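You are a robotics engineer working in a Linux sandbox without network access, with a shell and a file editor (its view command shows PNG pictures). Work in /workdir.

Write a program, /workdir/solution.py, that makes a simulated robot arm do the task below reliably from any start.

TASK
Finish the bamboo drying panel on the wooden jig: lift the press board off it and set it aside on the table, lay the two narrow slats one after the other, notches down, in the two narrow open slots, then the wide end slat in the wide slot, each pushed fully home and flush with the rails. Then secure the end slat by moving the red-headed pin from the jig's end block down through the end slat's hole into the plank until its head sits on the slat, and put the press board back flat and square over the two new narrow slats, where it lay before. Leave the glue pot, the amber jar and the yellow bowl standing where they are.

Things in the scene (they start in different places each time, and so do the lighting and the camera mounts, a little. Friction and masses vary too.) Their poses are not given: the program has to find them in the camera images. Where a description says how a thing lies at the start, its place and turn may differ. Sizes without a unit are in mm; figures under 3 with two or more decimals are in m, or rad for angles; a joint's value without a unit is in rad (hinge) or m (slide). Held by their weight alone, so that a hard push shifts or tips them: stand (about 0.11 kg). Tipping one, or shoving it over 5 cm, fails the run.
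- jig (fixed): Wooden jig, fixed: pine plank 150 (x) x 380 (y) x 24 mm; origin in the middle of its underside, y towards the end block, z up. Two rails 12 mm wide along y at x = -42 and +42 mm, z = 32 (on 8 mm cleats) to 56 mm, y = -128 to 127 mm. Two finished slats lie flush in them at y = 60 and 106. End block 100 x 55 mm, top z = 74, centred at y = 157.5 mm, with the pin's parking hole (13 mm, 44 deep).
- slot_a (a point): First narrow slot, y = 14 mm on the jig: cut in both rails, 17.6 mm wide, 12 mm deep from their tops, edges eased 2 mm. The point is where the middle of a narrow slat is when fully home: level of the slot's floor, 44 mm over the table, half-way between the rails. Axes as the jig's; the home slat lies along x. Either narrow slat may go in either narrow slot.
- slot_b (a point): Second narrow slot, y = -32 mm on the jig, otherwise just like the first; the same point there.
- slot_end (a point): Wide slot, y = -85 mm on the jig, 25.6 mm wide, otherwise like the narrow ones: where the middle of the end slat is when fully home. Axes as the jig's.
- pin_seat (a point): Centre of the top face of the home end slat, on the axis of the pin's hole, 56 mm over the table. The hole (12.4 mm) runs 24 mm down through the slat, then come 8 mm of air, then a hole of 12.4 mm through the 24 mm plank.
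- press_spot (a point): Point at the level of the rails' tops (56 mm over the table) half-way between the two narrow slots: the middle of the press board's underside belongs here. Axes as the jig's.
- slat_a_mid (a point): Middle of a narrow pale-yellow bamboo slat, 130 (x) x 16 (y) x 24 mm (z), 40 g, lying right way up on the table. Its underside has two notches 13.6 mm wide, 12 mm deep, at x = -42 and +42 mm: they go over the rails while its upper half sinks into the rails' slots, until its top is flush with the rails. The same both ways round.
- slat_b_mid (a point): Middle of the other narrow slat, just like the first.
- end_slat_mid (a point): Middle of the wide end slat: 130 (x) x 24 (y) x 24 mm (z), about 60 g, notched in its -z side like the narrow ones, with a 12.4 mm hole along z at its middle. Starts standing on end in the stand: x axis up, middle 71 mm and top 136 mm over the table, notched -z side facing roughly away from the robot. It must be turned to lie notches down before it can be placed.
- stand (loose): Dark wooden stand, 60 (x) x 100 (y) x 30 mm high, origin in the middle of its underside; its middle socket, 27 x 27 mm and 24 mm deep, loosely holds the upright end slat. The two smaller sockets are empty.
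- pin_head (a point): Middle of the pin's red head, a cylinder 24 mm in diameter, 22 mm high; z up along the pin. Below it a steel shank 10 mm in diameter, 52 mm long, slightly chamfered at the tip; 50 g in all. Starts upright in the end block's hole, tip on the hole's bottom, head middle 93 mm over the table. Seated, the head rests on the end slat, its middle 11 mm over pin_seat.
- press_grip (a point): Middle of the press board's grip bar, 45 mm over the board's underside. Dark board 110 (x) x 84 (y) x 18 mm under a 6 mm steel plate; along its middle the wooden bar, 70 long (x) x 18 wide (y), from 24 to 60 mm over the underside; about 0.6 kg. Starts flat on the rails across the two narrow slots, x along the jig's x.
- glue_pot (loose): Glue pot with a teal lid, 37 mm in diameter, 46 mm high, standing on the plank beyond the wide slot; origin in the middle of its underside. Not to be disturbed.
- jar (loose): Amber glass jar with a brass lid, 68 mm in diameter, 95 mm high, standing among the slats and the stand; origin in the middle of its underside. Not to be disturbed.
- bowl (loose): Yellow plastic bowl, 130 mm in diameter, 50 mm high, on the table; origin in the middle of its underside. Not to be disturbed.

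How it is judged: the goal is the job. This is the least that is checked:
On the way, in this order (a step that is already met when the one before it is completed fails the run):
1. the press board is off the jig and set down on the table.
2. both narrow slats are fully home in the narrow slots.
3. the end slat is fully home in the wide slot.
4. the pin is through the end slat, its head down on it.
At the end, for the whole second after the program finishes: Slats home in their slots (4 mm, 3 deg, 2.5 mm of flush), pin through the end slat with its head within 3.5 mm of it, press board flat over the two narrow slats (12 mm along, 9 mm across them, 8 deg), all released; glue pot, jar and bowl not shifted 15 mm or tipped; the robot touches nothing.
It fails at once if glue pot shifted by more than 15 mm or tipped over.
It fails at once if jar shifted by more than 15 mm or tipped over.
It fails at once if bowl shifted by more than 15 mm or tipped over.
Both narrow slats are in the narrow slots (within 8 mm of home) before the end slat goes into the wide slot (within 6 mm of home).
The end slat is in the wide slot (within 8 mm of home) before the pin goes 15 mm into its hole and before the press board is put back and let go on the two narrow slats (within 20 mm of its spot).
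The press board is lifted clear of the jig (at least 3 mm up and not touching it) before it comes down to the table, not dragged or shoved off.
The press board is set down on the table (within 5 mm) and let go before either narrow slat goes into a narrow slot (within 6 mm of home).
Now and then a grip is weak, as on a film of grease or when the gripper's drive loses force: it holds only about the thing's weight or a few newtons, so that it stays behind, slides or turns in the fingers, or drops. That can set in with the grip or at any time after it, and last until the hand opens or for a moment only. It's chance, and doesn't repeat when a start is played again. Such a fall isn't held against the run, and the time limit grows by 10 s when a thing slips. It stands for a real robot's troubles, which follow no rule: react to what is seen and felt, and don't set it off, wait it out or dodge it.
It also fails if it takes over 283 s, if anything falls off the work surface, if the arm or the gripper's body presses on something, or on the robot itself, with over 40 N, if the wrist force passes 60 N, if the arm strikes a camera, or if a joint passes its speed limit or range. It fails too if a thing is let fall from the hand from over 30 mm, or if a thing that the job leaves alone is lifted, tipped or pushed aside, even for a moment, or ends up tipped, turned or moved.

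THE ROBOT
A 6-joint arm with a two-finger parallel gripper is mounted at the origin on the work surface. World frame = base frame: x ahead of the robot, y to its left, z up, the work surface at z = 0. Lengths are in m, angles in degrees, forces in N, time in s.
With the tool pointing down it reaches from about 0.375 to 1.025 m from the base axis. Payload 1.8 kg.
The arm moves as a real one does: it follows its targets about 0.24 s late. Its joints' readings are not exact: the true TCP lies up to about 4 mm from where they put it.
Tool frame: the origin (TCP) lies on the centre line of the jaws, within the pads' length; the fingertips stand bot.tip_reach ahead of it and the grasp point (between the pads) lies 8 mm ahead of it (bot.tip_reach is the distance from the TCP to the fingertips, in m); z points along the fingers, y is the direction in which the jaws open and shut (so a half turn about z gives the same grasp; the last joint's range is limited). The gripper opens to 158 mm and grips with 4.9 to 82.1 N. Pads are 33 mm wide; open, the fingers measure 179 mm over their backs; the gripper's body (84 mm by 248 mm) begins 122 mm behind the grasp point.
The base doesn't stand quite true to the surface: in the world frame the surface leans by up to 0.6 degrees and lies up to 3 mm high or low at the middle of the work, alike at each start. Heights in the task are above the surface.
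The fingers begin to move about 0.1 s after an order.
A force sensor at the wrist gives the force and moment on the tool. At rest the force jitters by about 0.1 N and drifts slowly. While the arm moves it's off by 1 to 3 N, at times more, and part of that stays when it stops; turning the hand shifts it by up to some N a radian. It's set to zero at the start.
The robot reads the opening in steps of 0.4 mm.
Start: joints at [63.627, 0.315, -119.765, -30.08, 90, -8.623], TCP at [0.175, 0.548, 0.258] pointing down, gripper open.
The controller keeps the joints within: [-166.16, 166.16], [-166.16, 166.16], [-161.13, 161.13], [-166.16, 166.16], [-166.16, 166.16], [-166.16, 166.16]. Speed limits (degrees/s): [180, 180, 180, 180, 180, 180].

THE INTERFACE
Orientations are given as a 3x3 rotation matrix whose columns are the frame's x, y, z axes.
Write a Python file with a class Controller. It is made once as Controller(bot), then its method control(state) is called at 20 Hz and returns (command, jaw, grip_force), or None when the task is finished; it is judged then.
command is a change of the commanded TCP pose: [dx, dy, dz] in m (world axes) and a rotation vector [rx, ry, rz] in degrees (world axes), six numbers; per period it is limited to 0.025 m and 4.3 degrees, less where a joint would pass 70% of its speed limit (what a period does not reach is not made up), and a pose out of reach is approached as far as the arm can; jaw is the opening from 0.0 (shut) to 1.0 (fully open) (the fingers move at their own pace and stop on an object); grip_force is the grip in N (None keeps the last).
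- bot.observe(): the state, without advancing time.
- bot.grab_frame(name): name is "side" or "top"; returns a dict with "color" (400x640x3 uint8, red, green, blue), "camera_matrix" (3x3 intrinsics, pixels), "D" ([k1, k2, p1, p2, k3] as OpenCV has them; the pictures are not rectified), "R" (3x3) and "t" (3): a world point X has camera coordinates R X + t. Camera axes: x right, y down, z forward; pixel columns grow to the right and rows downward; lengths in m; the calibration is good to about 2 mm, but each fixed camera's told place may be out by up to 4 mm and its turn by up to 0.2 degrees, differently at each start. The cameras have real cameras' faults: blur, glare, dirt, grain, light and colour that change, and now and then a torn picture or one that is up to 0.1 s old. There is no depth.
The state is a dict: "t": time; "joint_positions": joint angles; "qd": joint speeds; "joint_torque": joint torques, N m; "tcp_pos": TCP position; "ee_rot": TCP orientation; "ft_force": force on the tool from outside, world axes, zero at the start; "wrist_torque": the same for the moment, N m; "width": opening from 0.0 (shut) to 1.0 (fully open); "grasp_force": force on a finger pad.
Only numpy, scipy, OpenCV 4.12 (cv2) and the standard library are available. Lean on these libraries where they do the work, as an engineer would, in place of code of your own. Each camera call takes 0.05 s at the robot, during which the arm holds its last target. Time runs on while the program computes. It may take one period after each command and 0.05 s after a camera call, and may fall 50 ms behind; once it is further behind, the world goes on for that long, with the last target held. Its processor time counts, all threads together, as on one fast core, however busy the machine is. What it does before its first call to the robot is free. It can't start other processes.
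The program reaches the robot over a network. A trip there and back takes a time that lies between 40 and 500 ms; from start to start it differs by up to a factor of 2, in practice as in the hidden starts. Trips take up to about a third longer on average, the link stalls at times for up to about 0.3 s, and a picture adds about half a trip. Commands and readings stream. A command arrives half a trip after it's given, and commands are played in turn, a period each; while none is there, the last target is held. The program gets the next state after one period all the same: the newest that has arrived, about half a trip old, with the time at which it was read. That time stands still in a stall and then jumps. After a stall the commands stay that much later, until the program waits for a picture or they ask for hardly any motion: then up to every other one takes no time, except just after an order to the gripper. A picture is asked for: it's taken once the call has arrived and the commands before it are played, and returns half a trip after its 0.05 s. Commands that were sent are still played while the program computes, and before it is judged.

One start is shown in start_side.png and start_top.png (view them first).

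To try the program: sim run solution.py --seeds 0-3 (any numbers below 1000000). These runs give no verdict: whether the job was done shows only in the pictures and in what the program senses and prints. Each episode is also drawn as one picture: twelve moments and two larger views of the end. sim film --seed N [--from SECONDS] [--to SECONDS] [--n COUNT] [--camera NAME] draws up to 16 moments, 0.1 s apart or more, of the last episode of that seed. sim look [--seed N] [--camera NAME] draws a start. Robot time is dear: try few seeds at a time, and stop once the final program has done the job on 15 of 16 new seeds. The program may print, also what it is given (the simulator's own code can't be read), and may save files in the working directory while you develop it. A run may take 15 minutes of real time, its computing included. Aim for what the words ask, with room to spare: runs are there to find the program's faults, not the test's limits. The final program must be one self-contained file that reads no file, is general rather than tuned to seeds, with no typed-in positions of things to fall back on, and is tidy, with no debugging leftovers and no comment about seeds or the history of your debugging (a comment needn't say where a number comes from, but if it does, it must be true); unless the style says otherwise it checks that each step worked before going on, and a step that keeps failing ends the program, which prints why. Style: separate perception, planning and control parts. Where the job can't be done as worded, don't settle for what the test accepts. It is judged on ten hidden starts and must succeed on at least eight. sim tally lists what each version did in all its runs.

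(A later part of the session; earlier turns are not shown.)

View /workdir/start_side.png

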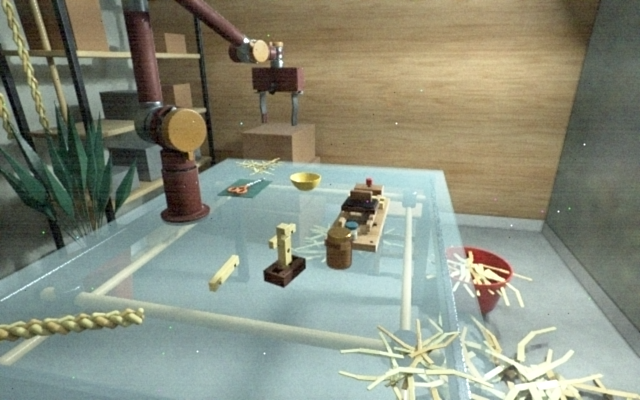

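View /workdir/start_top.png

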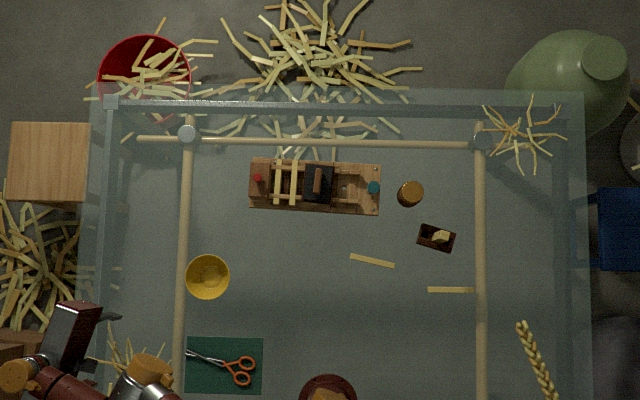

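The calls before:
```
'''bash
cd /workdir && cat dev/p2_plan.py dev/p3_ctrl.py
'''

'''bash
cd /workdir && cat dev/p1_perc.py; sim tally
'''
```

```text
# =============================================================================
# Planning
# =============================================================================
SHOULDER_Z, UPPER_ARM, FOREARM, SIDE_OFFSET, WRIST_LINK, HAND_LENGTH = (
    0.3041, 0.4517, 0.423, 0.0862, 0.2, 0.2863)   # fitted to joint and TCP readings
JOINT_RANGE = np.radians([160, 160, 155, 160, 160, 160])
PAD_WIDTH, FINGER_THICKNESS, FULL_OPENING, GRASP_AHEAD = 0.033, 0.0105, 0.158, 0.008


def tool_rotation(yaw, tilt):
    """Tool pointing down, x axis at yaw; a positive tilt swings the fingers towards that axis."""
    return Rotation.from_euler("ZXY", np.stack([yaw, np.full(np.shape(yaw), np.pi), tilt], axis=-1))


def joint_angles(pos, yaw, tilt):
    """Elbow-up inverse kinematics for rows of poses; NaN where a pose is out of reach."""
    rot = tool_rotation(yaw, tilt)
    wrist = pos - HAND_LENGTH * rot.apply(UP)
    radius = np.hypot(wrist[:, 0], wrist[:, 1])
    with np.errstate(invalid="ignore"):
        q1 = np.arctan2(wrist[:, 1], wrist[:, 0]) - np.arcsin(SIDE_OFFSET / radius)
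        rest = (Rotation.from_euler("z", -np.nan_to_num(q1)[:, None]) * rot
                * Rotation.from_euler("y", -np.pi / 2))
        pitch, swing, roll = rest.as_euler("YZX").T
        r = np.sqrt(radius ** 2 - SIDE_OFFSET ** 2) - WRIST_LINK * np.sin(pitch)
        z = wrist[:, 2] - SHOULDER_Z - WRIST_LINK * np.cos(pitch)
        bend = np.arccos((r * r + z * z - UPPER_ARM ** 2 - FOREARM ** 2) / (2 * UPPER_ARM * FOREARM))
    q2 = np.arctan2(r, z) - np.arctan2(FOREARM * np.sin(bend), UPPER_ARM + FOREARM * np.cos(bend))
    return np.column_stack([q1, q2, -bend, pitch - q2 - bend, swing + np.pi / 2, wrap(roll - np.pi)])


def comfortable(pos, yaw, tilt=0.0):
    """Whether the arm reaches a pose neither folded up close to itself nor stretched out."""
    q = joint_angles(np.array([pos]), np.array([yaw]), np.array([tilt]))
    return bool((abs(q) < np.radians([150, 90, 152, 125, 150, 140])).all() and q[0, 2] < -np.radians(35)
                and abs(yaw - np.arctan2(pos[1], pos[0])) < np.pi)


def tcp_for(grasp_point, yaw, tilt):
    return grasp_point - GRASP_AHEAD * tool_rotation(yaw, tilt).apply(UP)


def jaw_yaw(pose, near):
    """Of the two tool turns that put the jaws across a thing, the one nearer to a given turn."""
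    yaw = near + wrap(pose.yaw - near, np.pi)
    twist = yaw - np.arctan2(pose.y, pose.x)
    return yaw - np.sign(twist) * np.pi if abs(twist) > np.radians(135) else yaw


def smooth_path(start, goal, speed, period):
    """Set points (x, y, z, yaw, tilt), one per period, swinging about the base."""
    def polar(p):
        return np.array([np.hypot(p[0], p[1]), np.arctan2(p[1], p[0]), *p[2:]])

    def points(count):
        share = (1 - np.cos(np.linspace(0, np.pi, count + 1))) / 2
        p = polar(start) + share[:, None] * (polar(goal) - polar(start))
        return np.column_stack([p[:, 0] * np.cos(p[:, 1]), p[:, 0] * np.sin(p[:, 1]), p[:, 2:]])

    count = 24
    trial = points(count)
    q = joint_angles(trial[:, :3], trial[:, 3], trial[:, 4])
    if not (abs(q) < JOINT_RANGE + np.radians(4)).all():
        raise OutOfReach("the way to %s is out of the arm's reach" % np.round(goal, 3))
    steps = np.diff(trial, axis=0)
    lengths, turns = np.linalg.norm(steps[:, :3], axis=1), np.linalg.norm(steps[:, 3:], axis=1)
    duration = max(count * lengths.max() / speed,
                   count * turns.max() / np.radians(75),
                   count * abs(np.diff(q, axis=0)).max() / np.radians(100),
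                   np.sqrt(5 * lengths.sum() / 1.2), np.sqrt(5 * turns.sum() / 4.0))
    return points(int(duration / period) + 1)[1:]


def rectangle(pose, size_x, size_y):
    return pose.point(np.array([1, 1, -1, -1]) * size_x / 2, np.array([1, -1, -1, 1]) * size_y / 2)[:, :2]


class Floor:
    """Map of how high things stand on the table."""
    STEP, CORNER, SHAPE = 0.004, np.array([0.0, -0.8]), (400, 250)

    def __init__(self, things, clutter):
        self.height, self.clutter = np.zeros(self.SHAPE, np.float32), clutter
        for pose, (size_x, size_y, top), lie in sorted(things, key=lambda thing: thing.size[2]):
            if lie == "round":
                cv2.circle(self.height, self._cells(pose.xy).tolist(), round(size_x / 2 / self.STEP), top, -1)
            else:
                cv2.fillConvexPoly(self.height, self._cells(rectangle(pose, size_x, size_y)), top)

    def _cells(self, xy):
        return np.round((xy - self.CORNER) / self.STEP).astype(np.int32)

    def tallest(self, corners):
        mask = cv2.fillConvexPoly(np.zeros(self.SHAPE, np.uint8), self._cells(corners), 1)
        return cv2.minMaxLoc(self.height, mask)[1]

    def tallest_on_way(self, a, b, radius):
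        """Top of the highest thing under a disc that swings about the base from a to b."""
        r = np.linspace(np.hypot(*a[:2]), np.hypot(*b[:2]), 12)
        angle = np.linspace(np.arctan2(a[1], a[0]), np.arctan2(b[1], b[0]), 12)
        way = self._cells(np.column_stack([r * np.cos(angle), r * np.sin(angle)]))
        mask = cv2.polylines(np.zeros(self.SHAPE, np.uint8), [way], False, 1, int(2 * radius / self.STEP) + 1)
        return cv2.minMaxLoc(self.height, mask)[1]

    def free_places(self, near, least, ample):
        """Places with at least some room around them, the best first: roomy, plain and close to near."""
        free = cv2.distanceTransform((self.height == 0).astype(np.uint8), cv2.DIST_L2, 5) * self.STEP
        rows, cols = np.mgrid[0:self.SHAPE[0]:4, 0:self.SHAPE[1]:4]
        x, y = self.CORNER[0] + cols * self.STEP, self.CORNER[1] + rows * self.STEP
        radius, free = np.hypot(x, y), free[rows, cols]
        good = (radius > 0.41) & (radius < 0.77) & (x > 0.33) & (x < 0.74) & (abs(y) < 0.46) & (free > least)
        merit = np.minimum(free, ample) - 0.12 * np.hypot(x - near[0], y - near[1]) - 0.3 * self.clutter(x, y)
        return np.column_stack([x[good], y[good]])[np.argsort(-merit[good])]


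def free_place(floor, near, room, what):
    places = floor.free_places(near, room + 0.012, room + 0.04)
    if not len(places):
        raise Failure("there is no room on the table for the %s" % what)
    return places[0]


def hole_search():
    """Offsets to try around a round hole."""
    return [(r * np.cos(a), r * np.sin(a)) for r, n in ((0.002, 6), (0.004, 10))
            for a in np.arange(n) * 2 * np.pi / n]


def line_search(step, count):
    """Offsets to try to either side in turn."""
    return [side * step * n for n in range(1, count + 1) for side in (-1, 1)]


def hand_clears(floor, pose, z, tilt, opening):
    """Whether a leaning hand with its grasp point at height z over pose keeps off everything."""
    # distance behind the grasp point, half depth and width of the fingers, the body and the wrist
    parts = [(behind, PAD_WIDTH / 2, opening + 0.05) for behind in (0.01, 0.05, 0.09)]
    parts += [(behind, 0.042, 0.27) for behind in (0.122, 0.17, 0.22)] + [(0.29, 0.055, 0.14)]
    if tilt > 0:
        parts.append((0.12, 0.085, 0.06))   # the bracket on the body's -x side
    for behind, half_depth, width in parts:
        x = -behind * np.sin(tilt) - np.sign(tilt) * half_depth * np.cos(tilt)
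        underside = z + behind * np.cos(tilt) - half_depth * abs(np.sin(tilt))
        if floor.tallest(rectangle(pose.moved(x), 0.06, width)) > max(0.0, underside - 0.012):
            return False
        if behind > 0.1 and underside < 0.012:
            return False
    q = joint_angles(np.array([pose.point(z=z)]), np.array([pose.yaw]), np.array([tilt]))[0]
    if np.isnan(q).any():
        return False
    reach = UPPER_ARM * np.sin(q[1]) + FOREARM * np.sin(q[1] - q[2])
    height = SHOULDER_Z + UPPER_ARM * np.cos(q[1]) + FOREARM * np.cos(q[1] - q[2])
    forearm_end = Pose(0.0, 0.0, q[0]).moved(reach, SIDE_OFFSET / 2)
    return floor.tallest(rectangle(forearm_end, 0.14, 0.24)) < height - 0.065


def plan_quarter_turn(floor, frame, z, opening, leans, places=None):
    """Hand poses and tilts to take a thing at height z and lay it down with the frame's +x side
    underneath: (take, tilt, lay, tilt), or None if there is no room."""
    if places is None:
        places = floor.free_places(frame.xy, 0.045, 0.09)
    footprint = (0.07, 0.19) if opening > SLAT_LENGTH else (0.18, 0.09)

    def possible(pose, height, tilt):
        return (hand_clears(floor, pose, height, tilt, opening)
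                and all(comfortable(pose.point(z=h), pose.yaw, tilt) for h in (height, 0.19)))

    for lean, sense in itertools.product(np.radians(leans), (1, -1)):
        take = Pose(*frame.xy, wrap(frame.yaw + (sense < 0) * np.pi))
        if possible(take, z, sense * lean):
            for xy, turn in itertools.product(places, np.radians([0, 25, -25, 50, -50, 75, -75])):
                lay = Pose(*xy, take.yaw + turn)
                if (floor.tallest(rectangle(lay, *footprint)) == 0
                        and possible(lay, 0.022, sense * (lean - np.pi / 2))):
                    return take, sense * lean, lay, sense * (lean - np.pi / 2)
    return None


def plan_roll_elsewhere(floor, slat, hand_yaw, z, opening):
    """A pose to move a slat to, where there is room to roll it, and the plan for that roll."""
    for xy in floor.free_places(slat.xy, 0.06, 0.13):
        for turn in np.radians([0, 30, -30, 60, -60, 90, -90, 120, -120]):
            if comfortable(np.array([*xy, 0.1]), hand_yaw + turn):
                goal = Pose(*xy, slat.yaw + turn)
                plan = plan_quarter_turn(floor, goal.moved(turn=np.pi / 2), z, opening, (45,), [xy])
                if plan is not None:
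                    return goal, plan
    raise Failure("there is no room to roll a slat over")


def corner_depth(tilt, tip_reach):
    """How far the lowest corner of a leaning pad is under the grasp point."""
    return (tip_reach - GRASP_AHEAD) * np.cos(tilt) + PAD_WIDTH / 2 * abs(np.sin(tilt))


# =============================================================================
# Control
# =============================================================================
PERIOD = 0.05
FEEL_SPEED = 0.0045   # bare fingers meet a rigid face with 25 N or so at this speed
SLIDE_SPEED = 0.008   # for a thing in a light grip, which slides before the force gets high
LAG = 0.47            # s from an order to its effect in the readings


class Arm:
    """Motions as generators: each yield sends the present targets for one period."""

    def __init__(self, state):
        self.history = deque(maxlen=8)
        self.read(state)
        self.jaw, self.grip = FULL_OPENING, 20.0
        self.held = self.grasped_at = None
        self.adopt_pose()

    def read(self, state):
        if not self.history or state["t"] > self.history[-1]["t"]:
            self.history.append(state)
        self.state = state
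        self.at = np.asarray(state["tcp_pos"], float)
        self.width = state["width"] * FULL_OPENING

    def adopt_pose(self):
        """Takes the pose of the resting arm as the commanded one."""
        rot = np.asarray(self.state["ee_rot"])
        self.pos, self.yaw, self.tilt = self.at.copy(), np.arctan2(rot[1, 0], rot[0, 0]), 0.0
        self.sent = self.at.copy(), Rotation.from_matrix(rot)

    def command(self):
        rot = tool_rotation(float(self.yaw), float(self.tilt))
        step = np.concatenate([self.pos - self.sent[0], (rot * self.sent[1].inv()).as_rotvec(degrees=True)])
        self.sent = self.pos.copy(), rot
        return step, float(np.clip(self.jaw / FULL_OPENING, 0, 1)), self.grip

    def force(self, samples=1):
        return np.mean([s["ft_force"] for s in list(self.history)[-samples:]], axis=0)

    def tick(self):
        yield
        if self.held is not None and self.width < self.held - 0.004:
            self.held = None
            raise Setback("the thing has left the fingers")

    def wait(self, seconds):
        """Waits by the robot's clock, which stands still while the link stalls."""
        end = self.state["t"] + seconds
        while self.state["t"] < end:
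            yield from self.tick()

    def start(self):
        """The arm rises a little to its start pose with the first command."""
        yield from self.wait(1.3)
        self.adopt_pose()

    def settle(self, tolerance=0.0005, timeout=2.0):
        end = self.state["t"] + timeout
        while self.state["t"] < end:
            yield from self.tick()
            recent = np.array([s["tcp_pos"] for s in list(self.history)[-3:]])
            if np.linalg.norm(recent - self.pos, axis=1).max() < tolerance:
                return

    def move(self, pos, yaw=None, tilt=None, speed=0.42):
        goal = [*pos, self.yaw if yaw is None else yaw, self.tilt if tilt is None else tilt]
        for point in smooth_path([*self.pos, self.yaw, self.tilt], goal, speed, PERIOD):
            self.pos, self.yaw, self.tilt = point[:3], point[3], point[4]
            yield from self.tick()

    def move_z(self, z, speed=0.3):
        yield from self.move([*self.pos[:2], z], speed=speed)

    def feel_down(self, lowest, force, zero=None, speed=FEEL_SPEED):
        """Sinks until the hand is pushed up with the given force, then backs off.
        Returns the height of the contact, or None if there is none above lowest.
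        The target never leads the arm by much, which bounds the force however late the readings are."""
        zero = self.force(4) if zero is None else zero
        end = self.state["t"] + (self.pos[2] - lowest) / speed * 2 + 3.0
        while self.state["t"] < end:
            load = self.force() - zero
            if load[2] > force or np.linalg.norm(load) > force + 12:
                break
            if self.at[2] < lowest + 0.0004:
                return None
            pace = speed if self.pos[2] > lowest + 0.004 else FEEL_SPEED
            if self.at[2] - self.pos[2] < pace * LAG:
                self.pos = np.array([*self.pos[:2], max(lowest - 0.001, self.pos[2] - pace * PERIOD)])
            yield from self.tick()
        self.pos = np.array([*self.pos[:2], self.at[2] + 0.002])
        return self.at[2]

    def hop(self, xy, z):
        """Lifts off a contact at height z and comes to rest a little to the side."""
        self.pos = np.array([*self.pos[:2], z + 0.005])
        yield from self.settle(0.0035, 1.2)
        yield from self.move([*xy, z + 0.0025])
        yield from self.settle(0.0006, 1.0)

    def order_jaw(self, opening):
        self.held, self.jaw = None, opening

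    def await_jaw(self):
        end = self.state["t"] + 2.0
        while self.held is None and abs(self.width - self.jaw) > 0.0015 and self.state["t"] < end:
            yield from self.tick()

    def set_jaw(self, opening):
        self.order_jaw(opening)
        yield from self.await_jaw()

    def squeeze(self, size, grip, speed=0.05):
        """Closes gently on something of about the given size until the fingers stand still."""
        self.grip = grip
        while self.jaw > max(0.0, size - 0.008):
            self.jaw = max(0.0, self.jaw - speed * PERIOD)
            yield from self.tick()
        yield from self.wait(0.25)
        end = self.state["t"] + 1.5
        while self.state["t"] < end and np.ptp([s["width"] for s in list(self.history)[-4:]]) > 0.003:
            yield from self.tick()

    def grasp(self, size, grip, excess=0.003):
        """Grips a thing; from then on every tick checks that it is still there."""
        yield from self.squeeze(size, grip)
        if not size - 0.003 < self.width < size + excess:
            raise Setback("the fingers closed to %.1f mm, not on %.0f mm" % (self.width / MM, size / MM))
        self.held, self.grasped_at = size, self.pos.copy()

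    def grip_is_weak(self):
        return all(s["grasp_force"] < 0.4 * self.grip for s in list(self.history)[-3:])

    def release(self, gap=0.008):
        yield from self.set_jaw(min(FULL_OPENING, self.width + gap))
```

```text
# =============================================================================
# Perception
# =============================================================================
CELL = 0.003
SECTOR_RADII, SECTOR_ANGLE = (0.24, 0.83), np.radians(60)   # the part of the table worked on


def in_sector(x, y):
    radius = np.hypot(x, y)
    return (radius > SECTOR_RADII[0]) & (radius < SECTOR_RADII[1]) & (x > radius * np.cos(SECTOR_ANGLE))


class Picture:
    """Median of a few top-camera frames, with its colours taken relative to the table's."""

    def __init__(self, frames):
        first = frames[0]
        self.K, self.D, self.R, self.t = (
            np.asarray(first[k], float) for k in ("camera_matrix", "D", "R", "t"))
        self.eye = -self.R.T @ self.t
        stack = np.array([f["color"] for f in frames], np.float32)
        means = stack.mean(axis=(1, 2), keepdims=True)
        image = np.median(stack * (means.mean(axis=0) / means), axis=0).astype(np.float32)
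        small = cv2.resize(image, None, fx=0.25, fy=0.25, interpolation=cv2.INTER_AREA)
        table = cv2.medianBlur(np.clip(small, 1, 255).astype(np.uint8), 35).astype(np.float32)
        table = cv2.resize(cv2.GaussianBlur(table, (0, 0), 4), image.shape[1::-1])
        self.colour = image / table
        r, g, b = cv2.split(self.colour)
        light = (r + g + b) / 3
        self.maps = {"light": light,
                     "yellow": ((r + g) / 2 - b) / (light + 0.1),
                     "red": (r - g) / (light + 0.1)}
        self.maps["bamboo"] = np.clip(self.maps["yellow"] - 1.8 * self.maps["red"], 0, 0.2) * np.minimum(light, 1)
        x, y = np.meshgrid(np.arange(0.1, 0.9, 0.005), np.arange(-0.7, 0.7, 0.005))
        red = cv2.blur(self.maps["red"], (3, 3))
        reds = self.sample(red, np.dstack([x, y, 0 * x]))[in_sector(x, y)]
        self.maps["wood"] = np.clip(red / max(0.05, 0.6 * float(np.percentile(reds, 96))), 0, 1)

    def pixels(self, points):
        cam = points @ self.R.T + self.t
        u = cam[..., :2] / cam[..., 2:]
        r2 = (u ** 2).sum(axis=-1, keepdims=True)
        u = u * (1 + r2 * (self.D[0] + r2 * (self.D[1] + r2 * self.D[4])))
        return (u * np.diag(self.K)[:2] + self.K[:2, 2]).astype(np.float32)

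    def sample(self, image, points, how=cv2.INTER_LINEAR):
        """Values of an image at a 2-D array of world points."""
        return cv2.remap(image, self.pixels(points), None, how, borderMode=cv2.BORDER_REPLICATE)

    def patch(self, name, pose, x, y, z, size_x, size_y):
        """Mean of a map over a level rectangle given in a thing's frame."""
        u, v = np.meshgrid(np.linspace(-0.5, 0.5, 9), np.linspace(-0.5, 0.5, 9))
        return float(self.sample(self.maps[name], pose.point(x + u * size_x, y + v * size_y, z)).mean())

    def copy(self):
        twin = copy.copy(self)
        twin.maps = {name: image.copy() for name, image in self.maps.items()}
        return twin

    def changes(self, earlier):
        """A copy with everything painted over that looks as it did in an earlier picture."""
        twin = self.copy()
        same = abs(cv2.blur(self.colour - earlier.colour, (3, 3))).max(axis=2) < 0.09
        for name in ("yellow", "bamboo"):
            twin.maps[name][same] = 0.0
        return twin

    def blank(self, pose, size, margin=0.003, bottom=0.0):
        """Paints a box over in the table's colour, so that later searches pass it by."""
        x, y, z = np.meshgrid([-1, 1], [-1, 1], [bottom, size[2]])
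        corners = pose.point(x * (size[0] / 2 + margin), y * (size[1] / 2 + margin), z)
        self._blank(corners.reshape(-1, 3))

    def blank_round(self, pose, diameter, top):
        a, z = np.meshgrid(np.linspace(0, 2 * np.pi, 24), [0, top])
        radius = diameter / 2 + 0.004
        self._blank(pose.point(radius * np.cos(a), radius * np.sin(a), z).reshape(-1, 3))

    def _blank(self, points):
        hull = cv2.convexHull(np.round(self.pixels(points)).astype(np.int32))
        for name, image in self.maps.items():
            cv2.fillConvexPoly(image, hull, 1.0 if name == "light" else 0.0)

    def scan(self, score, z, yaws, middle=(0.45, 0.0), radius=0.68, reach=0.09):
        """Best pose at height z. score(box) rates all places at once; box(map, x, y, size_x,
        size_y) is the mean of a map over a rectangle in the frame of the thing looked for."""
        n, pad = int(radius / CELL) + 1, int(reach / CELL) + 1
        axis = np.arange(-n - pad, n + pad + 1) * CELL
        grid = Pose(*middle, 0.0).point(*np.meshgrid(axis, axis), z)
        level = {name: self.sample(image, grid) for name, image in self.maps.items()}
        u, v = np.meshgrid(*[axis[pad:-pad].astype(np.float32)] * 2)
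        allowed = (in_sector(grid[..., 0], grid[..., 1])
                   & (np.hypot(*np.meshgrid(axis, axis)) <= radius)).astype(np.uint8)
        best = (-np.inf, Pose(*middle, 0.0))
        for yaw in yaws:
            turn = cv2.getRotationMatrix2D((n + pad, n + pad), np.degrees(yaw), 1.0)
            turned, means = {}, {}

            def box(name, x, y, size_x, size_y):
                if name not in turned:
                    turned[name] = cv2.warpAffine(level[name], turn, grid.shape[:2])
                kernel = tuple(int(s / CELL / 2) * 2 + 1 for s in (size_x, size_y))
                if (name, kernel) not in means:
                    means[name, kernel] = cv2.blur(turned[name], kernel)
                col, row = pad + round(x / CELL), pad + round(y / CELL)
                return means[name, kernel][row:row + 2 * n + 1, col:col + 2 * n + 1]

            inside = cv2.warpAffine(allowed, turn, allowed.shape, flags=cv2.INTER_NEAREST)
            rating = np.where(inside[pad:-pad, pad:-pad], score(box), -np.inf)
            i = np.unravel_index(rating.argmax(), rating.shape)
            if rating[i] > best[0]:
                best = (float(rating[i]), Pose(*middle, yaw).moved(u[i], v[i]))
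        return best

    def fit_edges(self, pose, boxes, windows=(0.007, 0.004, 0.003)):
        """Refines a pose on the top edges of boxes (x, y, size_x, size_y, top, height).
        An edge whose side face shows in the picture is blurred by it and counts for little."""
        spots = []
        for x, y, size_x, size_y, top, height in boxes:
            for nx, ny in ((1, 0), (-1, 0), (0, 1), (0, -1)):
                length = (size_y if nx else size_x) - 0.005
                count = max(1, round(length / 0.02))
                mid_x, mid_y = x + nx * size_x / 2, y + ny * size_y / 2
                to_eye = self.eye - pose.point(mid_x, mid_y, top)
                shown = max(0.0, height * to_eye @ (nx * pose.ex + ny * pose.ey) / to_eye[2])
                weight = 1 / (1 + (shown / 0.001) ** 2) + 0.05
                for s in ((np.arange(count) + 0.5) / count - 0.5) * length:
                    spots.append((mid_x - ny * s, mid_y + nx * s, top, nx, ny, length / count, weight))
        x, y, z, nx, ny, length, weight = np.array(spots).T
        step = 0.0005
        for window in windows:
            across = np.arange(-window - 3 * step, window + 3.5 * step, step)
            along = np.linspace(-0.5, 0.5, 7)[:, None]
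            px, py, pz, ax, ay, span = (a[:, None, None] for a in (x, y, z, nx, ny, length))
            points = pose.point(px + ax * across - ay * span * along,
                                py + ay * across + ax * span * along, pz)
            profile = self.sample(self.colour, points.reshape(-1, len(across), 3), cv2.INTER_CUBIC)
            profile = profile.reshape(len(x), len(along), -1, 3).mean(axis=1)
            slope = profile[:, 4:] - profile[:, :-4]
            grey = slope.mean(axis=2, keepdims=True)
            strength = np.sqrt((grey[..., 0]) ** 2 + 3 * ((slope - grey) ** 2).sum(axis=2))
            rows, k = np.arange(len(x)), strength[:, 1:-1].argmax(axis=1) + 1
            before, peak, after = (strength[rows, k + d] for d in (-1, 0, 1))
            bend = np.minimum(before - 2 * peak + after, -1e-6)
            offset = across[k + 2] + step * np.clip((before - after) / (2 * bend), -1, 1)
            trust = weight * np.minimum(1.0, peak / np.median(peak)) * (peak >= np.maximum(before, after))
            design = np.column_stack([nx, ny, x * ny - y * nx])
            shift, robust = np.zeros(3), np.ones(len(x))
            for _ in range(8):
                w = np.sqrt(trust * robust)
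                shift = np.linalg.lstsq(design * w[:, None], offset * w, rcond=None)[0]
                robust = 1 / (1 + ((offset - design @ shift) / 0.0008) ** 2)
            pose = pose.moved(*shift)
        return pose


def half_turn(step_degrees):
    return np.radians(np.arange(-90, 90, step_degrees))


def ring(box, name, size_x, size_y, gap, width):
    """Means over four strips around a rectangle."""
    x, y = size_x / 2 + gap + width / 2, size_y / 2 + gap + width / 2
    return [box(name, x, 0, width, size_y), box(name, -x, 0, width, size_y),
            box(name, 0, y, size_x, width), box(name, 0, -y, size_x, width)]


def find_jig(pic):
    def score(box):
        inner = [box("wood", 0, y, 0.135, 0.069) for y in (-0.147, -0.075, 0.075, 0.147)]
        outer = ring(box, "wood", *PLANK[:2], 0.003, 0.021)
        return sum(inner) / 4 + np.minimum.reduce(inner) - sum(outer) / 4

    rating, pose = pic.scan(score, PLANK[2], half_turn(3), reach=0.22)
    if rating < 0.6:
        raise Failure("the jig is not in the picture")
    pose = pic.fit_edges(pose, [(0, 0, *PLANK, PLANK[2])], (0.014, 0.007, 0.004))

    def block_end(p):
        pin_rating, pin = find_pin(pic, PIN_PARKED_Z + PIN_HEAD / 2, p.point(0, BLOCK_Y), 0.03)
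        return pin_rating + find_pot(pic, p)[0], p.moved(0, p.local(pin.xy)[1] - BLOCK_Y)

    pose = max(block_end(pose), block_end(pose.moved(turn=np.pi)))[1]
    boxes = [(0, 0, *PLANK, PLANK[2]), (0, BLOCK_Y, *BLOCK, 0.05)]
    boxes += [(0, y, SLAT_LENGTH, NARROW, RAIL_TOP, SLAT_HEIGHT) for y in FINISHED_Y]
    return pic.fit_edges(pose, boxes, (0.005, 0.003, 0.003))


def find_press(pic, base, **where):
    """The press board with its underside at height base: rating and pose."""
    def score(box):
        plate = [box("yellow", 0, y, 0.09, 0.015) + 0.5 * box("light", 0, y, 0.09, 0.015)
                 for y in (-0.027, 0.027)]
        bar = box("yellow", 0, 0, 0.06, 0.012) + box("red", 0, 0, 0.06, 0.012)
        return np.minimum(bar, 0.7) + 0.5 * box("light", 0, 0, 0.06, 0.012) - np.maximum(*plate)

    rating, pose = pic.scan(score, base + BAR[2], half_turn(5), **where)
    boxes = [(0, 0, *BAR[:2], base + BAR[2], BAR[2] - BOARD[2]),
             (0, 0, *BOARD[:2], base + 0.018, 0.018)]
    return rating, pic.fit_edges(pose, boxes)


def find_round(pic, weights, diameter, z, **where):
    """A round thing that stands out from what is about it in a mix of the maps."""
    def score(box):
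        def mix(x, y, size):
            return sum(w * box(name, x, y, size, size) for name, w in weights.items())
        angles = np.arange(8) * np.pi / 4
        inner = [mix(0.28 * diameter * np.cos(a), 0.28 * diameter * np.sin(a), diameter / 4) for a in angles]
        outer = [mix(0.72 * diameter * np.cos(a), 0.72 * diameter * np.sin(a), diameter / 4) for a in angles]
        return (np.minimum.reduce(inner) + sum(inner) / 8 - sum(outer) / 8) / 2

    return pic.scan(score, z, [0.0], reach=diameter, **where)


def find_pin(pic, top, near, within):
    return find_round(pic, {"red": 1.0, "yellow": -0.5}, PIN_DIAMETER, top,
                      middle=near[:2], radius=within)


def find_pot(pic, jig):
    return find_round(pic, {"red": -1.0, "yellow": -0.5}, *POT,
                      middle=jig.point(0, WIDE_SLOT_Y - 0.075)[:2], radius=0.08)


def find_stand(pic, **where):
    def score(box):
        def dark_wood(x, y, size_x, size_y):
            return box("red", x, y, size_x, size_y) - box("light", x, y, size_x, size_y)
        inner = [dark_wood(x, y, 0.021, 0.045) for x in (-0.018, 0.018) for y in (-0.024, 0.024)]
        outer = [r - l for r, l in zip(ring(box, "red", *STAND[:2], 0.003, 0.009),
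                                       ring(box, "light", *STAND[:2], 0.003, 0.009))]
        return np.minimum(sum(inner) / 4 - sum(outer) / 4, sum(inner) / 4 + 1)

    rating, pose = pic.scan(score, STAND[2], half_turn(5), **where)
    if rating < 0.15:
        raise Failure("the stand is not in the picture")
    pose = pic.fit_edges(pose, [(0, 0, *STAND, STAND[2])], (0.009, 0.005, 0.003))
    away = pose.xy / np.linalg.norm(pose.xy) + (1.0, 0.0)
    return pose if pose.ex[:2] @ away > 0 else pose.moved(turn=np.pi)


def end_slat_stands(pic, stand):
    """Whether the pale slat still covers the stand's middle socket, which is dark when empty."""
    line = np.mean([pic.patch("light", stand, 0, 0, z, 0.012, 0.012) for z in (STAND[2], 0.05, 0.07)])
    wood = np.median([pic.patch("light", stand, x, y, STAND[2], 0.008, 0.02)
                      for x in (-0.023, 0.023) for y in (-0.035, 0.0, 0.035)])
    top = pic.patch("bamboo", stand, 0, 0, END_SLAT_TOP, 0.02, 0.02)
    return line > 1.15 * wood and top > 0.015


def find_slat(pic, width, top, **where):
    """A slat lying level with its upper face at height top: rating and pose."""
    def score(box):
        inner = [box("yellow", x, 0, 0.021, 0.009) for x in (-0.051, -0.03, -0.009, 0.009, 0.03, 0.051)]
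        flanks = [box("yellow", 0, s * (width / 2 + 0.010), 0.12, 0.009) for s in (-1, 1)]
        ends = [box("yellow", s * 0.075, 0, 0.009, 0.021) for s in (-1, 1)]
        around = 0.2 * np.maximum(*flanks) + 0.4 * np.maximum(*ends) + 0.1 * (sum(flanks) + sum(ends))
        return (np.minimum.reduce(inner) + sum(inner) / 6) / 2 - around

    pose = pic.scan(score, top - 0.006, half_turn(4), **where)[1]
    pose = pic.fit_edges(pose, [(0, 0, SLAT_LENGTH, width, top, top)])
    return slat_rating(pic, pose, width, top), pose


def slat_rating(pic, pose, width, top):
    """How evenly a slat's whole upper face is yellower than what lies along it and past its ends."""
    x = np.linspace(-0.058, 0.058, 21)
    y = np.array([-1, 0, 1]) * (width / 2 - 0.003)
    side = np.array([-1, 1]) * (width / 2 + 0.012)

    def yellow(u, v):
        return pic.sample(pic.maps["yellow"], pose.point(*np.meshgrid(u, v), top))

    face = np.percentile(yellow(x, y), 20)
    beside = np.percentile(yellow(x, side), 60)
    beyond = yellow([-0.077, 0.077], y).mean()
    return float(face - 0.4 * beside - 0.6 * beyond)


def slat_faces(pic, pose, width, roll, corner, shape):
    """Draws a slat rolled about its length: how much of each pixel of a window its end faces,
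    side faces, upper faces and notch floors cover."""
    zoom = 4
    cuts = np.array([SLAT_LENGTH / 2, RAIL_X + NOTCH / 2, RAIL_X - NOTCH / 2])
    cuts = np.concatenate([-cuts, cuts[::-1]])
    rolled = Rotation.from_euler("x", roll).as_matrix()
    rest = abs(rolled[2]) @ (0, width / 2, SLAT_HEIGHT / 2)
    eye = np.array([*pose.local(pic.eye), pic.eye[2]])
    blocks = [np.sort(np.array([[cuts[i], -width / 2, 0], [cuts[i + 1], width / 2, z]]) @ rolled.T, axis=0)
              + rest * UP for i in range(5) for z in (SLAT_HEIGHT / 2, -SLAT_HEIGHT / 2) if z > 0 or i % 2 == 0]
    canvas = np.zeros((shape[0] * zoom, shape[1] * zoom, 4), np.uint8)
    square = np.array([[0, 0], [0, 1], [1, 1], [1, 0]])
    for block in sorted(blocks, key=lambda b: -abs(b.mean(axis=0) - eye).sum()):
        for axis in range(3):
            ends = np.insert(square, axis, int(eye[axis] > block[1, axis]), axis=1)
            face = pic.pixels(pose.point(*block[ends, [0, 1, 2]].T))
            face = np.round(((face - corner + 0.5) * zoom - 0.5) * 16).astype(np.int32)
            kind = 3 if axis == 2 and block[1, 2] < 1.5 * rest else axis
            cv2.fillConvexPoly(canvas, face, (np.eye(4)[kind] * 255).tolist(), cv2.LINE_8, 4)
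    cover = cv2.resize(canvas, shape[::-1], interpolation=cv2.INTER_AREA).astype(np.float32) / 255
    return cv2.GaussianBlur(cover, (0, 0), 0.6)


def how_slat_lies(pic, pose, width):
    """Compares a slat on the table with drawings of it on each of its four long faces.
    For one on its side the pose is turned so that the notches face +y."""
    outline = pic.pixels(pose.point(np.array([1, 1, -1, -1]) * 0.078, np.array([1, -1, -1, 1]) * 0.025, 0.016))
    left, top, cols, rows = cv2.boundingRect(np.round(outline).astype(np.int32))
    corner = np.array([left - 3, top - 3])
    window = pic.colour[top - 3:top + rows + 3, left - 3:left + cols + 3]
    mask = cv2.fillConvexPoly(np.zeros(window.shape[:2], np.uint8), np.round(outline - corner).astype(np.int32), 1)
    behind = cv2.inpaint(np.clip(window * 100, 0, 255).astype(np.uint8), mask, 3, cv2.INPAINT_TELEA) / 100
    hole = np.round(pic.pixels(pose.point(z=SLAT_HEIGHT)) - corner).astype(int)
    cv2.circle(mask, hole.tolist(), 4, 0, -1)

    def misfit(step, roll):
        cover = slat_faces(pic, pose.moved(*step), width, roll, corner, mask.shape)[mask > 0]
        seen = window[mask > 0] - behind[mask > 0] * (1 - cover.sum(axis=1, keepdims=True))
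        return float(((seen - cover @ np.linalg.lstsq(cover, seen, rcond=None)[0]) ** 2).mean())

    simplex = np.vstack([np.zeros(3), np.diag([0.002, 0.002, 0.02])])
    fits = [minimize(misfit, np.zeros(3), args=(k * np.pi / 2,), method="Nelder-Mead",
                     options={"initial_simplex": simplex, "maxfev": 45}) for k in range(4)]
    k = int(np.argmin([fit.fun * handicap for fit, handicap in zip(fits, (1.0, 1.1, 1.35, 1.1))]))
    pose = pose.moved(*fits[k].x)
    return ("upright", "side", "over", "side")[k], pose.moved(turn=np.pi) if k == 3 else pose


def find_stray_slat(pic, jig):
    """A slat that has come to rest on the jig or against something: rating and rough pose."""
    def score(box):
        inner = [box("bamboo", x, 0, 0.039, 0.015) for x in (-0.043, 0.0, 0.043)]
        ends = [box("bamboo", s * 0.075, 0, 0.009, 0.015) for s in (-1, 1)]
        return (sum(inner) + np.minimum.reduce(inner)) / 4 - sum(ends) / 8

    rating, pose = pic.scan(score, RAIL_TOP, half_turn(6), jig.xy, 0.27)
    x, y = jig.local(pose.xy)
    z = RAIL_TOP + SLOT_DEPTH if abs(x) < 0.065 and abs(y) < 0.14 else PLANK[2] + SLOT_DEPTH
    return rating, pic.scan(score, z, pose.yaw + np.radians(np.arange(-8, 9, 2)), pose.xy, 0.015)[1]


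class Scene:
    """What is known of the things, in the top camera's frame."""
    WIDTHS = {"first slat": NARROW, "second slat": NARROW, "end slat": WIDE}

    def __init__(self, pic):
        self.first = pic
        jig = self.jig = find_jig(pic)
        self.things = {"pot": Thing(find_pot(pic, jig)[1], (POT[0], *POT), "round")}
        self.see_press(pic)
        self.pin_rating = find_pin(pic, PIN_PARKED_Z + PIN_HEAD / 2, jig.point(0, BLOCK_Y), 0.02)[0]
        self.see_pin(pic)
        self.blank_jig(pic)
        for name, (diameter, top) in (("bowl", BOWL), ("jar", JAR)):
            rating, pose = find_round(pic, {"yellow": 1.0}, diameter, min(top, 0.08))
            if rating < 0.15:
                raise Failure("the %s is not in the picture" % name)
            self.things[name] = Thing(pose, (diameter + 0.008, diameter + 0.008, top), "round")
            pic.blank_round(pose, diameter, top)
        stand = find_stand(pic)
        self.things["stand"] = Thing(stand, STAND)
        self.things["end slat"] = Thing(stand, (WIDE, WIDE, END_SLAT_TOP), "standing")
        pic.blank(stand, STAND)
        pic.blank(stand, self.things["end slat"].size)
        for name in ("first slat", "second slat"):
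            rating, pose = find_slat(pic, NARROW, SLAT_HEIGHT)
            if rating < 0.1:
                raise Failure("the %s is not in the picture" % name)
            self.things[name] = Thing(pose, (SLAT_LENGTH, NARROW, SLAT_HEIGHT))
            pic.blank(pose, self.things[name].size)

    def all_but(self, name):
        jig = self.jig
        fixed = [Thing(jig, PLANK), Thing(jig, (SLAT_LENGTH, 0.26, RAIL_TOP)), Thing(jig.moved(0, BLOCK_Y), BLOCK)]
        return fixed + [thing for other, thing in self.things.items() if other != name]

    def clutter(self, x, y):
        """How much slat-coloured stuff shows through the glass about the given places."""
        return self.first.sample(cv2.blur(abs(self.first.maps["yellow"]), (41, 41)), np.dstack([x, y, 0 * x]))

    def blank_jig(self, pic):
        pic.blank(self.jig, PLANK)
        pic.blank(self.jig, (SLAT_LENGTH, 0.26, RAIL_TOP))
        pic.blank(self.jig.moved(0, BLOCK_Y), BLOCK)

    def see_press(self, pic):
        old = self.things.get("press", Thing(self.jig.moved(0, PRESS_Y), (*BOARD[:2], RAIL_TOP + BAR[2])))
        base = old.size[2] - BAR[2]
        rating, pose = find_press(pic, base, middle=old.pose.xy, radius=0.05)
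        if rating < 0.6:
            rating, pose = max((rating, pose), find_press(pic, base))
        if rating < 0.35:
            raise Failure("the press board is not in the picture")
        x, y = self.jig.local(pose.xy)
        on_jig = abs(x) < PLANK[0] / 2 + 0.04 and abs(y) < PLANK[1] / 2 + 0.04
        base = RAIL_TOP if on_jig else 0.0
        pose = find_press(pic, base, middle=pose.xy, radius=0.02)[1]
        lie = "table" if not on_jig else "rails" if np.hypot(x, y - PRESS_Y) < 0.025 else "jig"
        self.things["press"] = Thing(pose, (*BOARD[:2], base + BAR[2]), lie)

    def see_pin(self, pic):
        found = []
        for lie, y, top in (("parked", BLOCK_Y, PIN_PARKED_Z + PIN_HEAD / 2), ("hole", WIDE_SLOT_Y, RAIL_TOP + PIN_HEAD)):
            place = self.jig.moved(0, y)
            rating, head = find_pin(pic, top, place.xy, 0.02)
            if rating > min(0.18, 0.5 * self.pin_rating) and np.linalg.norm(head.xy - place.xy) < 0.012:
                found.append((rating, Thing(place, (PIN_DIAMETER, PIN_DIAMETER, top), lie)))
        if not found:
            raise Failure("the pin stands in neither hole, and this program can't stand a fallen pin up")
        self.things["pin"] = max(found)[1]

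    def update(self, pic, moved):
        """Finds the loose things again; the one named may be anywhere."""
        things = self.things
        self.see_press(pic)
        if moved == "pin":
            self.see_pin(pic)
        for name in ("bowl", "jar"):
            pic.blank_round(things[name].pose, *things[name].size[1:])
        pic.blank(*things["press"][:2])
        for thing in things.values():
            if thing.lie == "home":
                pic.blank(thing.pose, thing.size, 0.002, RAIL_TOP - SLAT_HEIGHT)
        loose = [name for name in self.WIDTHS if things[name].lie != "home"]
        if "end slat" in loose and things["end slat"].lie == "standing":
            stand = find_stand(pic, middle=things["stand"].pose.xy, radius=0.05)
            things["stand"] = Thing(stand, STAND)
            if end_slat_stands(pic, stand):
                things["end slat"] = things["end slat"]._replace(pose=stand)
                pic.blank(*things["end slat"][:2])
                loose.remove("end slat")
        for name in sorted(loose, key=lambda name: name == moved):
            things[name] = self.see_slat(pic, name, name == moved)
            pic.blank(things[name].pose, things[name].size)

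    def see_slat(self, pic, name, moved):
        old, width = self.things[name], self.WIDTHS[name]
        table = pic.copy()
        self.blank_jig(table)
        table.blank(*self.things["stand"][:2], 0.0)
        rating, pose = find_slat(table, width, SLAT_HEIGHT, middle=old.pose.xy, radius=0.03)
        strayed = np.linalg.norm(pose.xy - old.pose.xy)
        if rating > 0.12 and strayed < 0.004 and not moved:
            return old
        if rating < 0.12 or (rating < 0.18 and strayed > 0.02):
            rating, pose = max((rating, pose), find_slat(table.changes(self.first), width, SLAT_HEIGHT))
            if rating < 0.18:
                stray_rating, stray = find_stray_slat(pic.changes(self.first), self.jig)
                if stray_rating > 0.045 and (rating < 0.13 or np.linalg.norm(stray.xy - pose.xy) > 0.02):
                    return Thing(stray, (SLAT_LENGTH, width, RAIL_TOP + SLAT_HEIGHT), "stray")
            if rating < 0.13:
                raise Failure("the %s is not in the picture" % name)
        lie, fitted = how_slat_lies(pic, pose, width)
        if lie == "side":
            return Thing(fitted, (SLAT_LENGTH, SLAT_HEIGHT, width), lie)
        return Thing(pose, (SLAT_LENGTH, width, SLAT_HEIGHT), lie)


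versions 1-3: 14 runs
version 4, dev/logged.py: 8 runs, on seeds 2-9; peak wrist force 34 N, highest fall 0 mm, largest shift of a thing to be left alone 1 mm
version 5, dev/inj_10.py: 1 runs, on seeds 10; peak wrist force 14 N, highest fall 22 mm, largest shift of a thing to be left alone 1 mm
version 6, dev/inj_8.py: 1 runs, on seeds 8; peak wrist force 14 N, highest fall 24 mm, largest shift of a thing to be left alone 0 mm
version 7, dev/inj_7.py: 1 runs, on seeds 7; peak wrist force 34 N, highest fall 54 mm, largest shift of a thing to be left alone 1 mm
version 8, dev/roll.py: 1 runs, on seeds 1; peak wrist force 15 N, highest fall 0 mm, largest shift of a thing to be left alone 1 mm
version 9, dev/inj_10.py: 1 runs, on seeds 10; peak wrist force 14 N, highest fall 47 mm, largest shift of a thing to be left alone 9 mm
version 10, dev/inj_7.py: 1 runs, on seeds 7; peak wrist force 32 N, highest fall 54 mm, largest shift of a thing to be left alone 1 mm
version 11, dev/inj_8.py: 1 runs, on seeds 8; peak wrist force 36 N, highest fall 24 mm, largest shift of a thing to be left alone 1 mm
version 12, dev/roll.py: 1 runs, on seeds 1; peak wrist force 15 N, highest fall 0 mm, largest shift of a thing to be left alone 0 mm
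version 13, dev/logged.py: 3 runs, on seeds 6-8; peak wrist force 37 N, highest fall 0 mm, largest shift of a thing to be left alone 1 mm
version 14, dev/roll.py: 1 runs, on seeds 1; peak wrist force 15 N, highest fall 0 mm, largest shift of a thing to be left alone 0 mm
version 15, dev/logged.py: 6 runs, on seeds 10-15; peak wrist force 34 N, highest fall 2 mm, largest shift of a thing to be left alone 2 mm
The program as it stands hasn't run.
```

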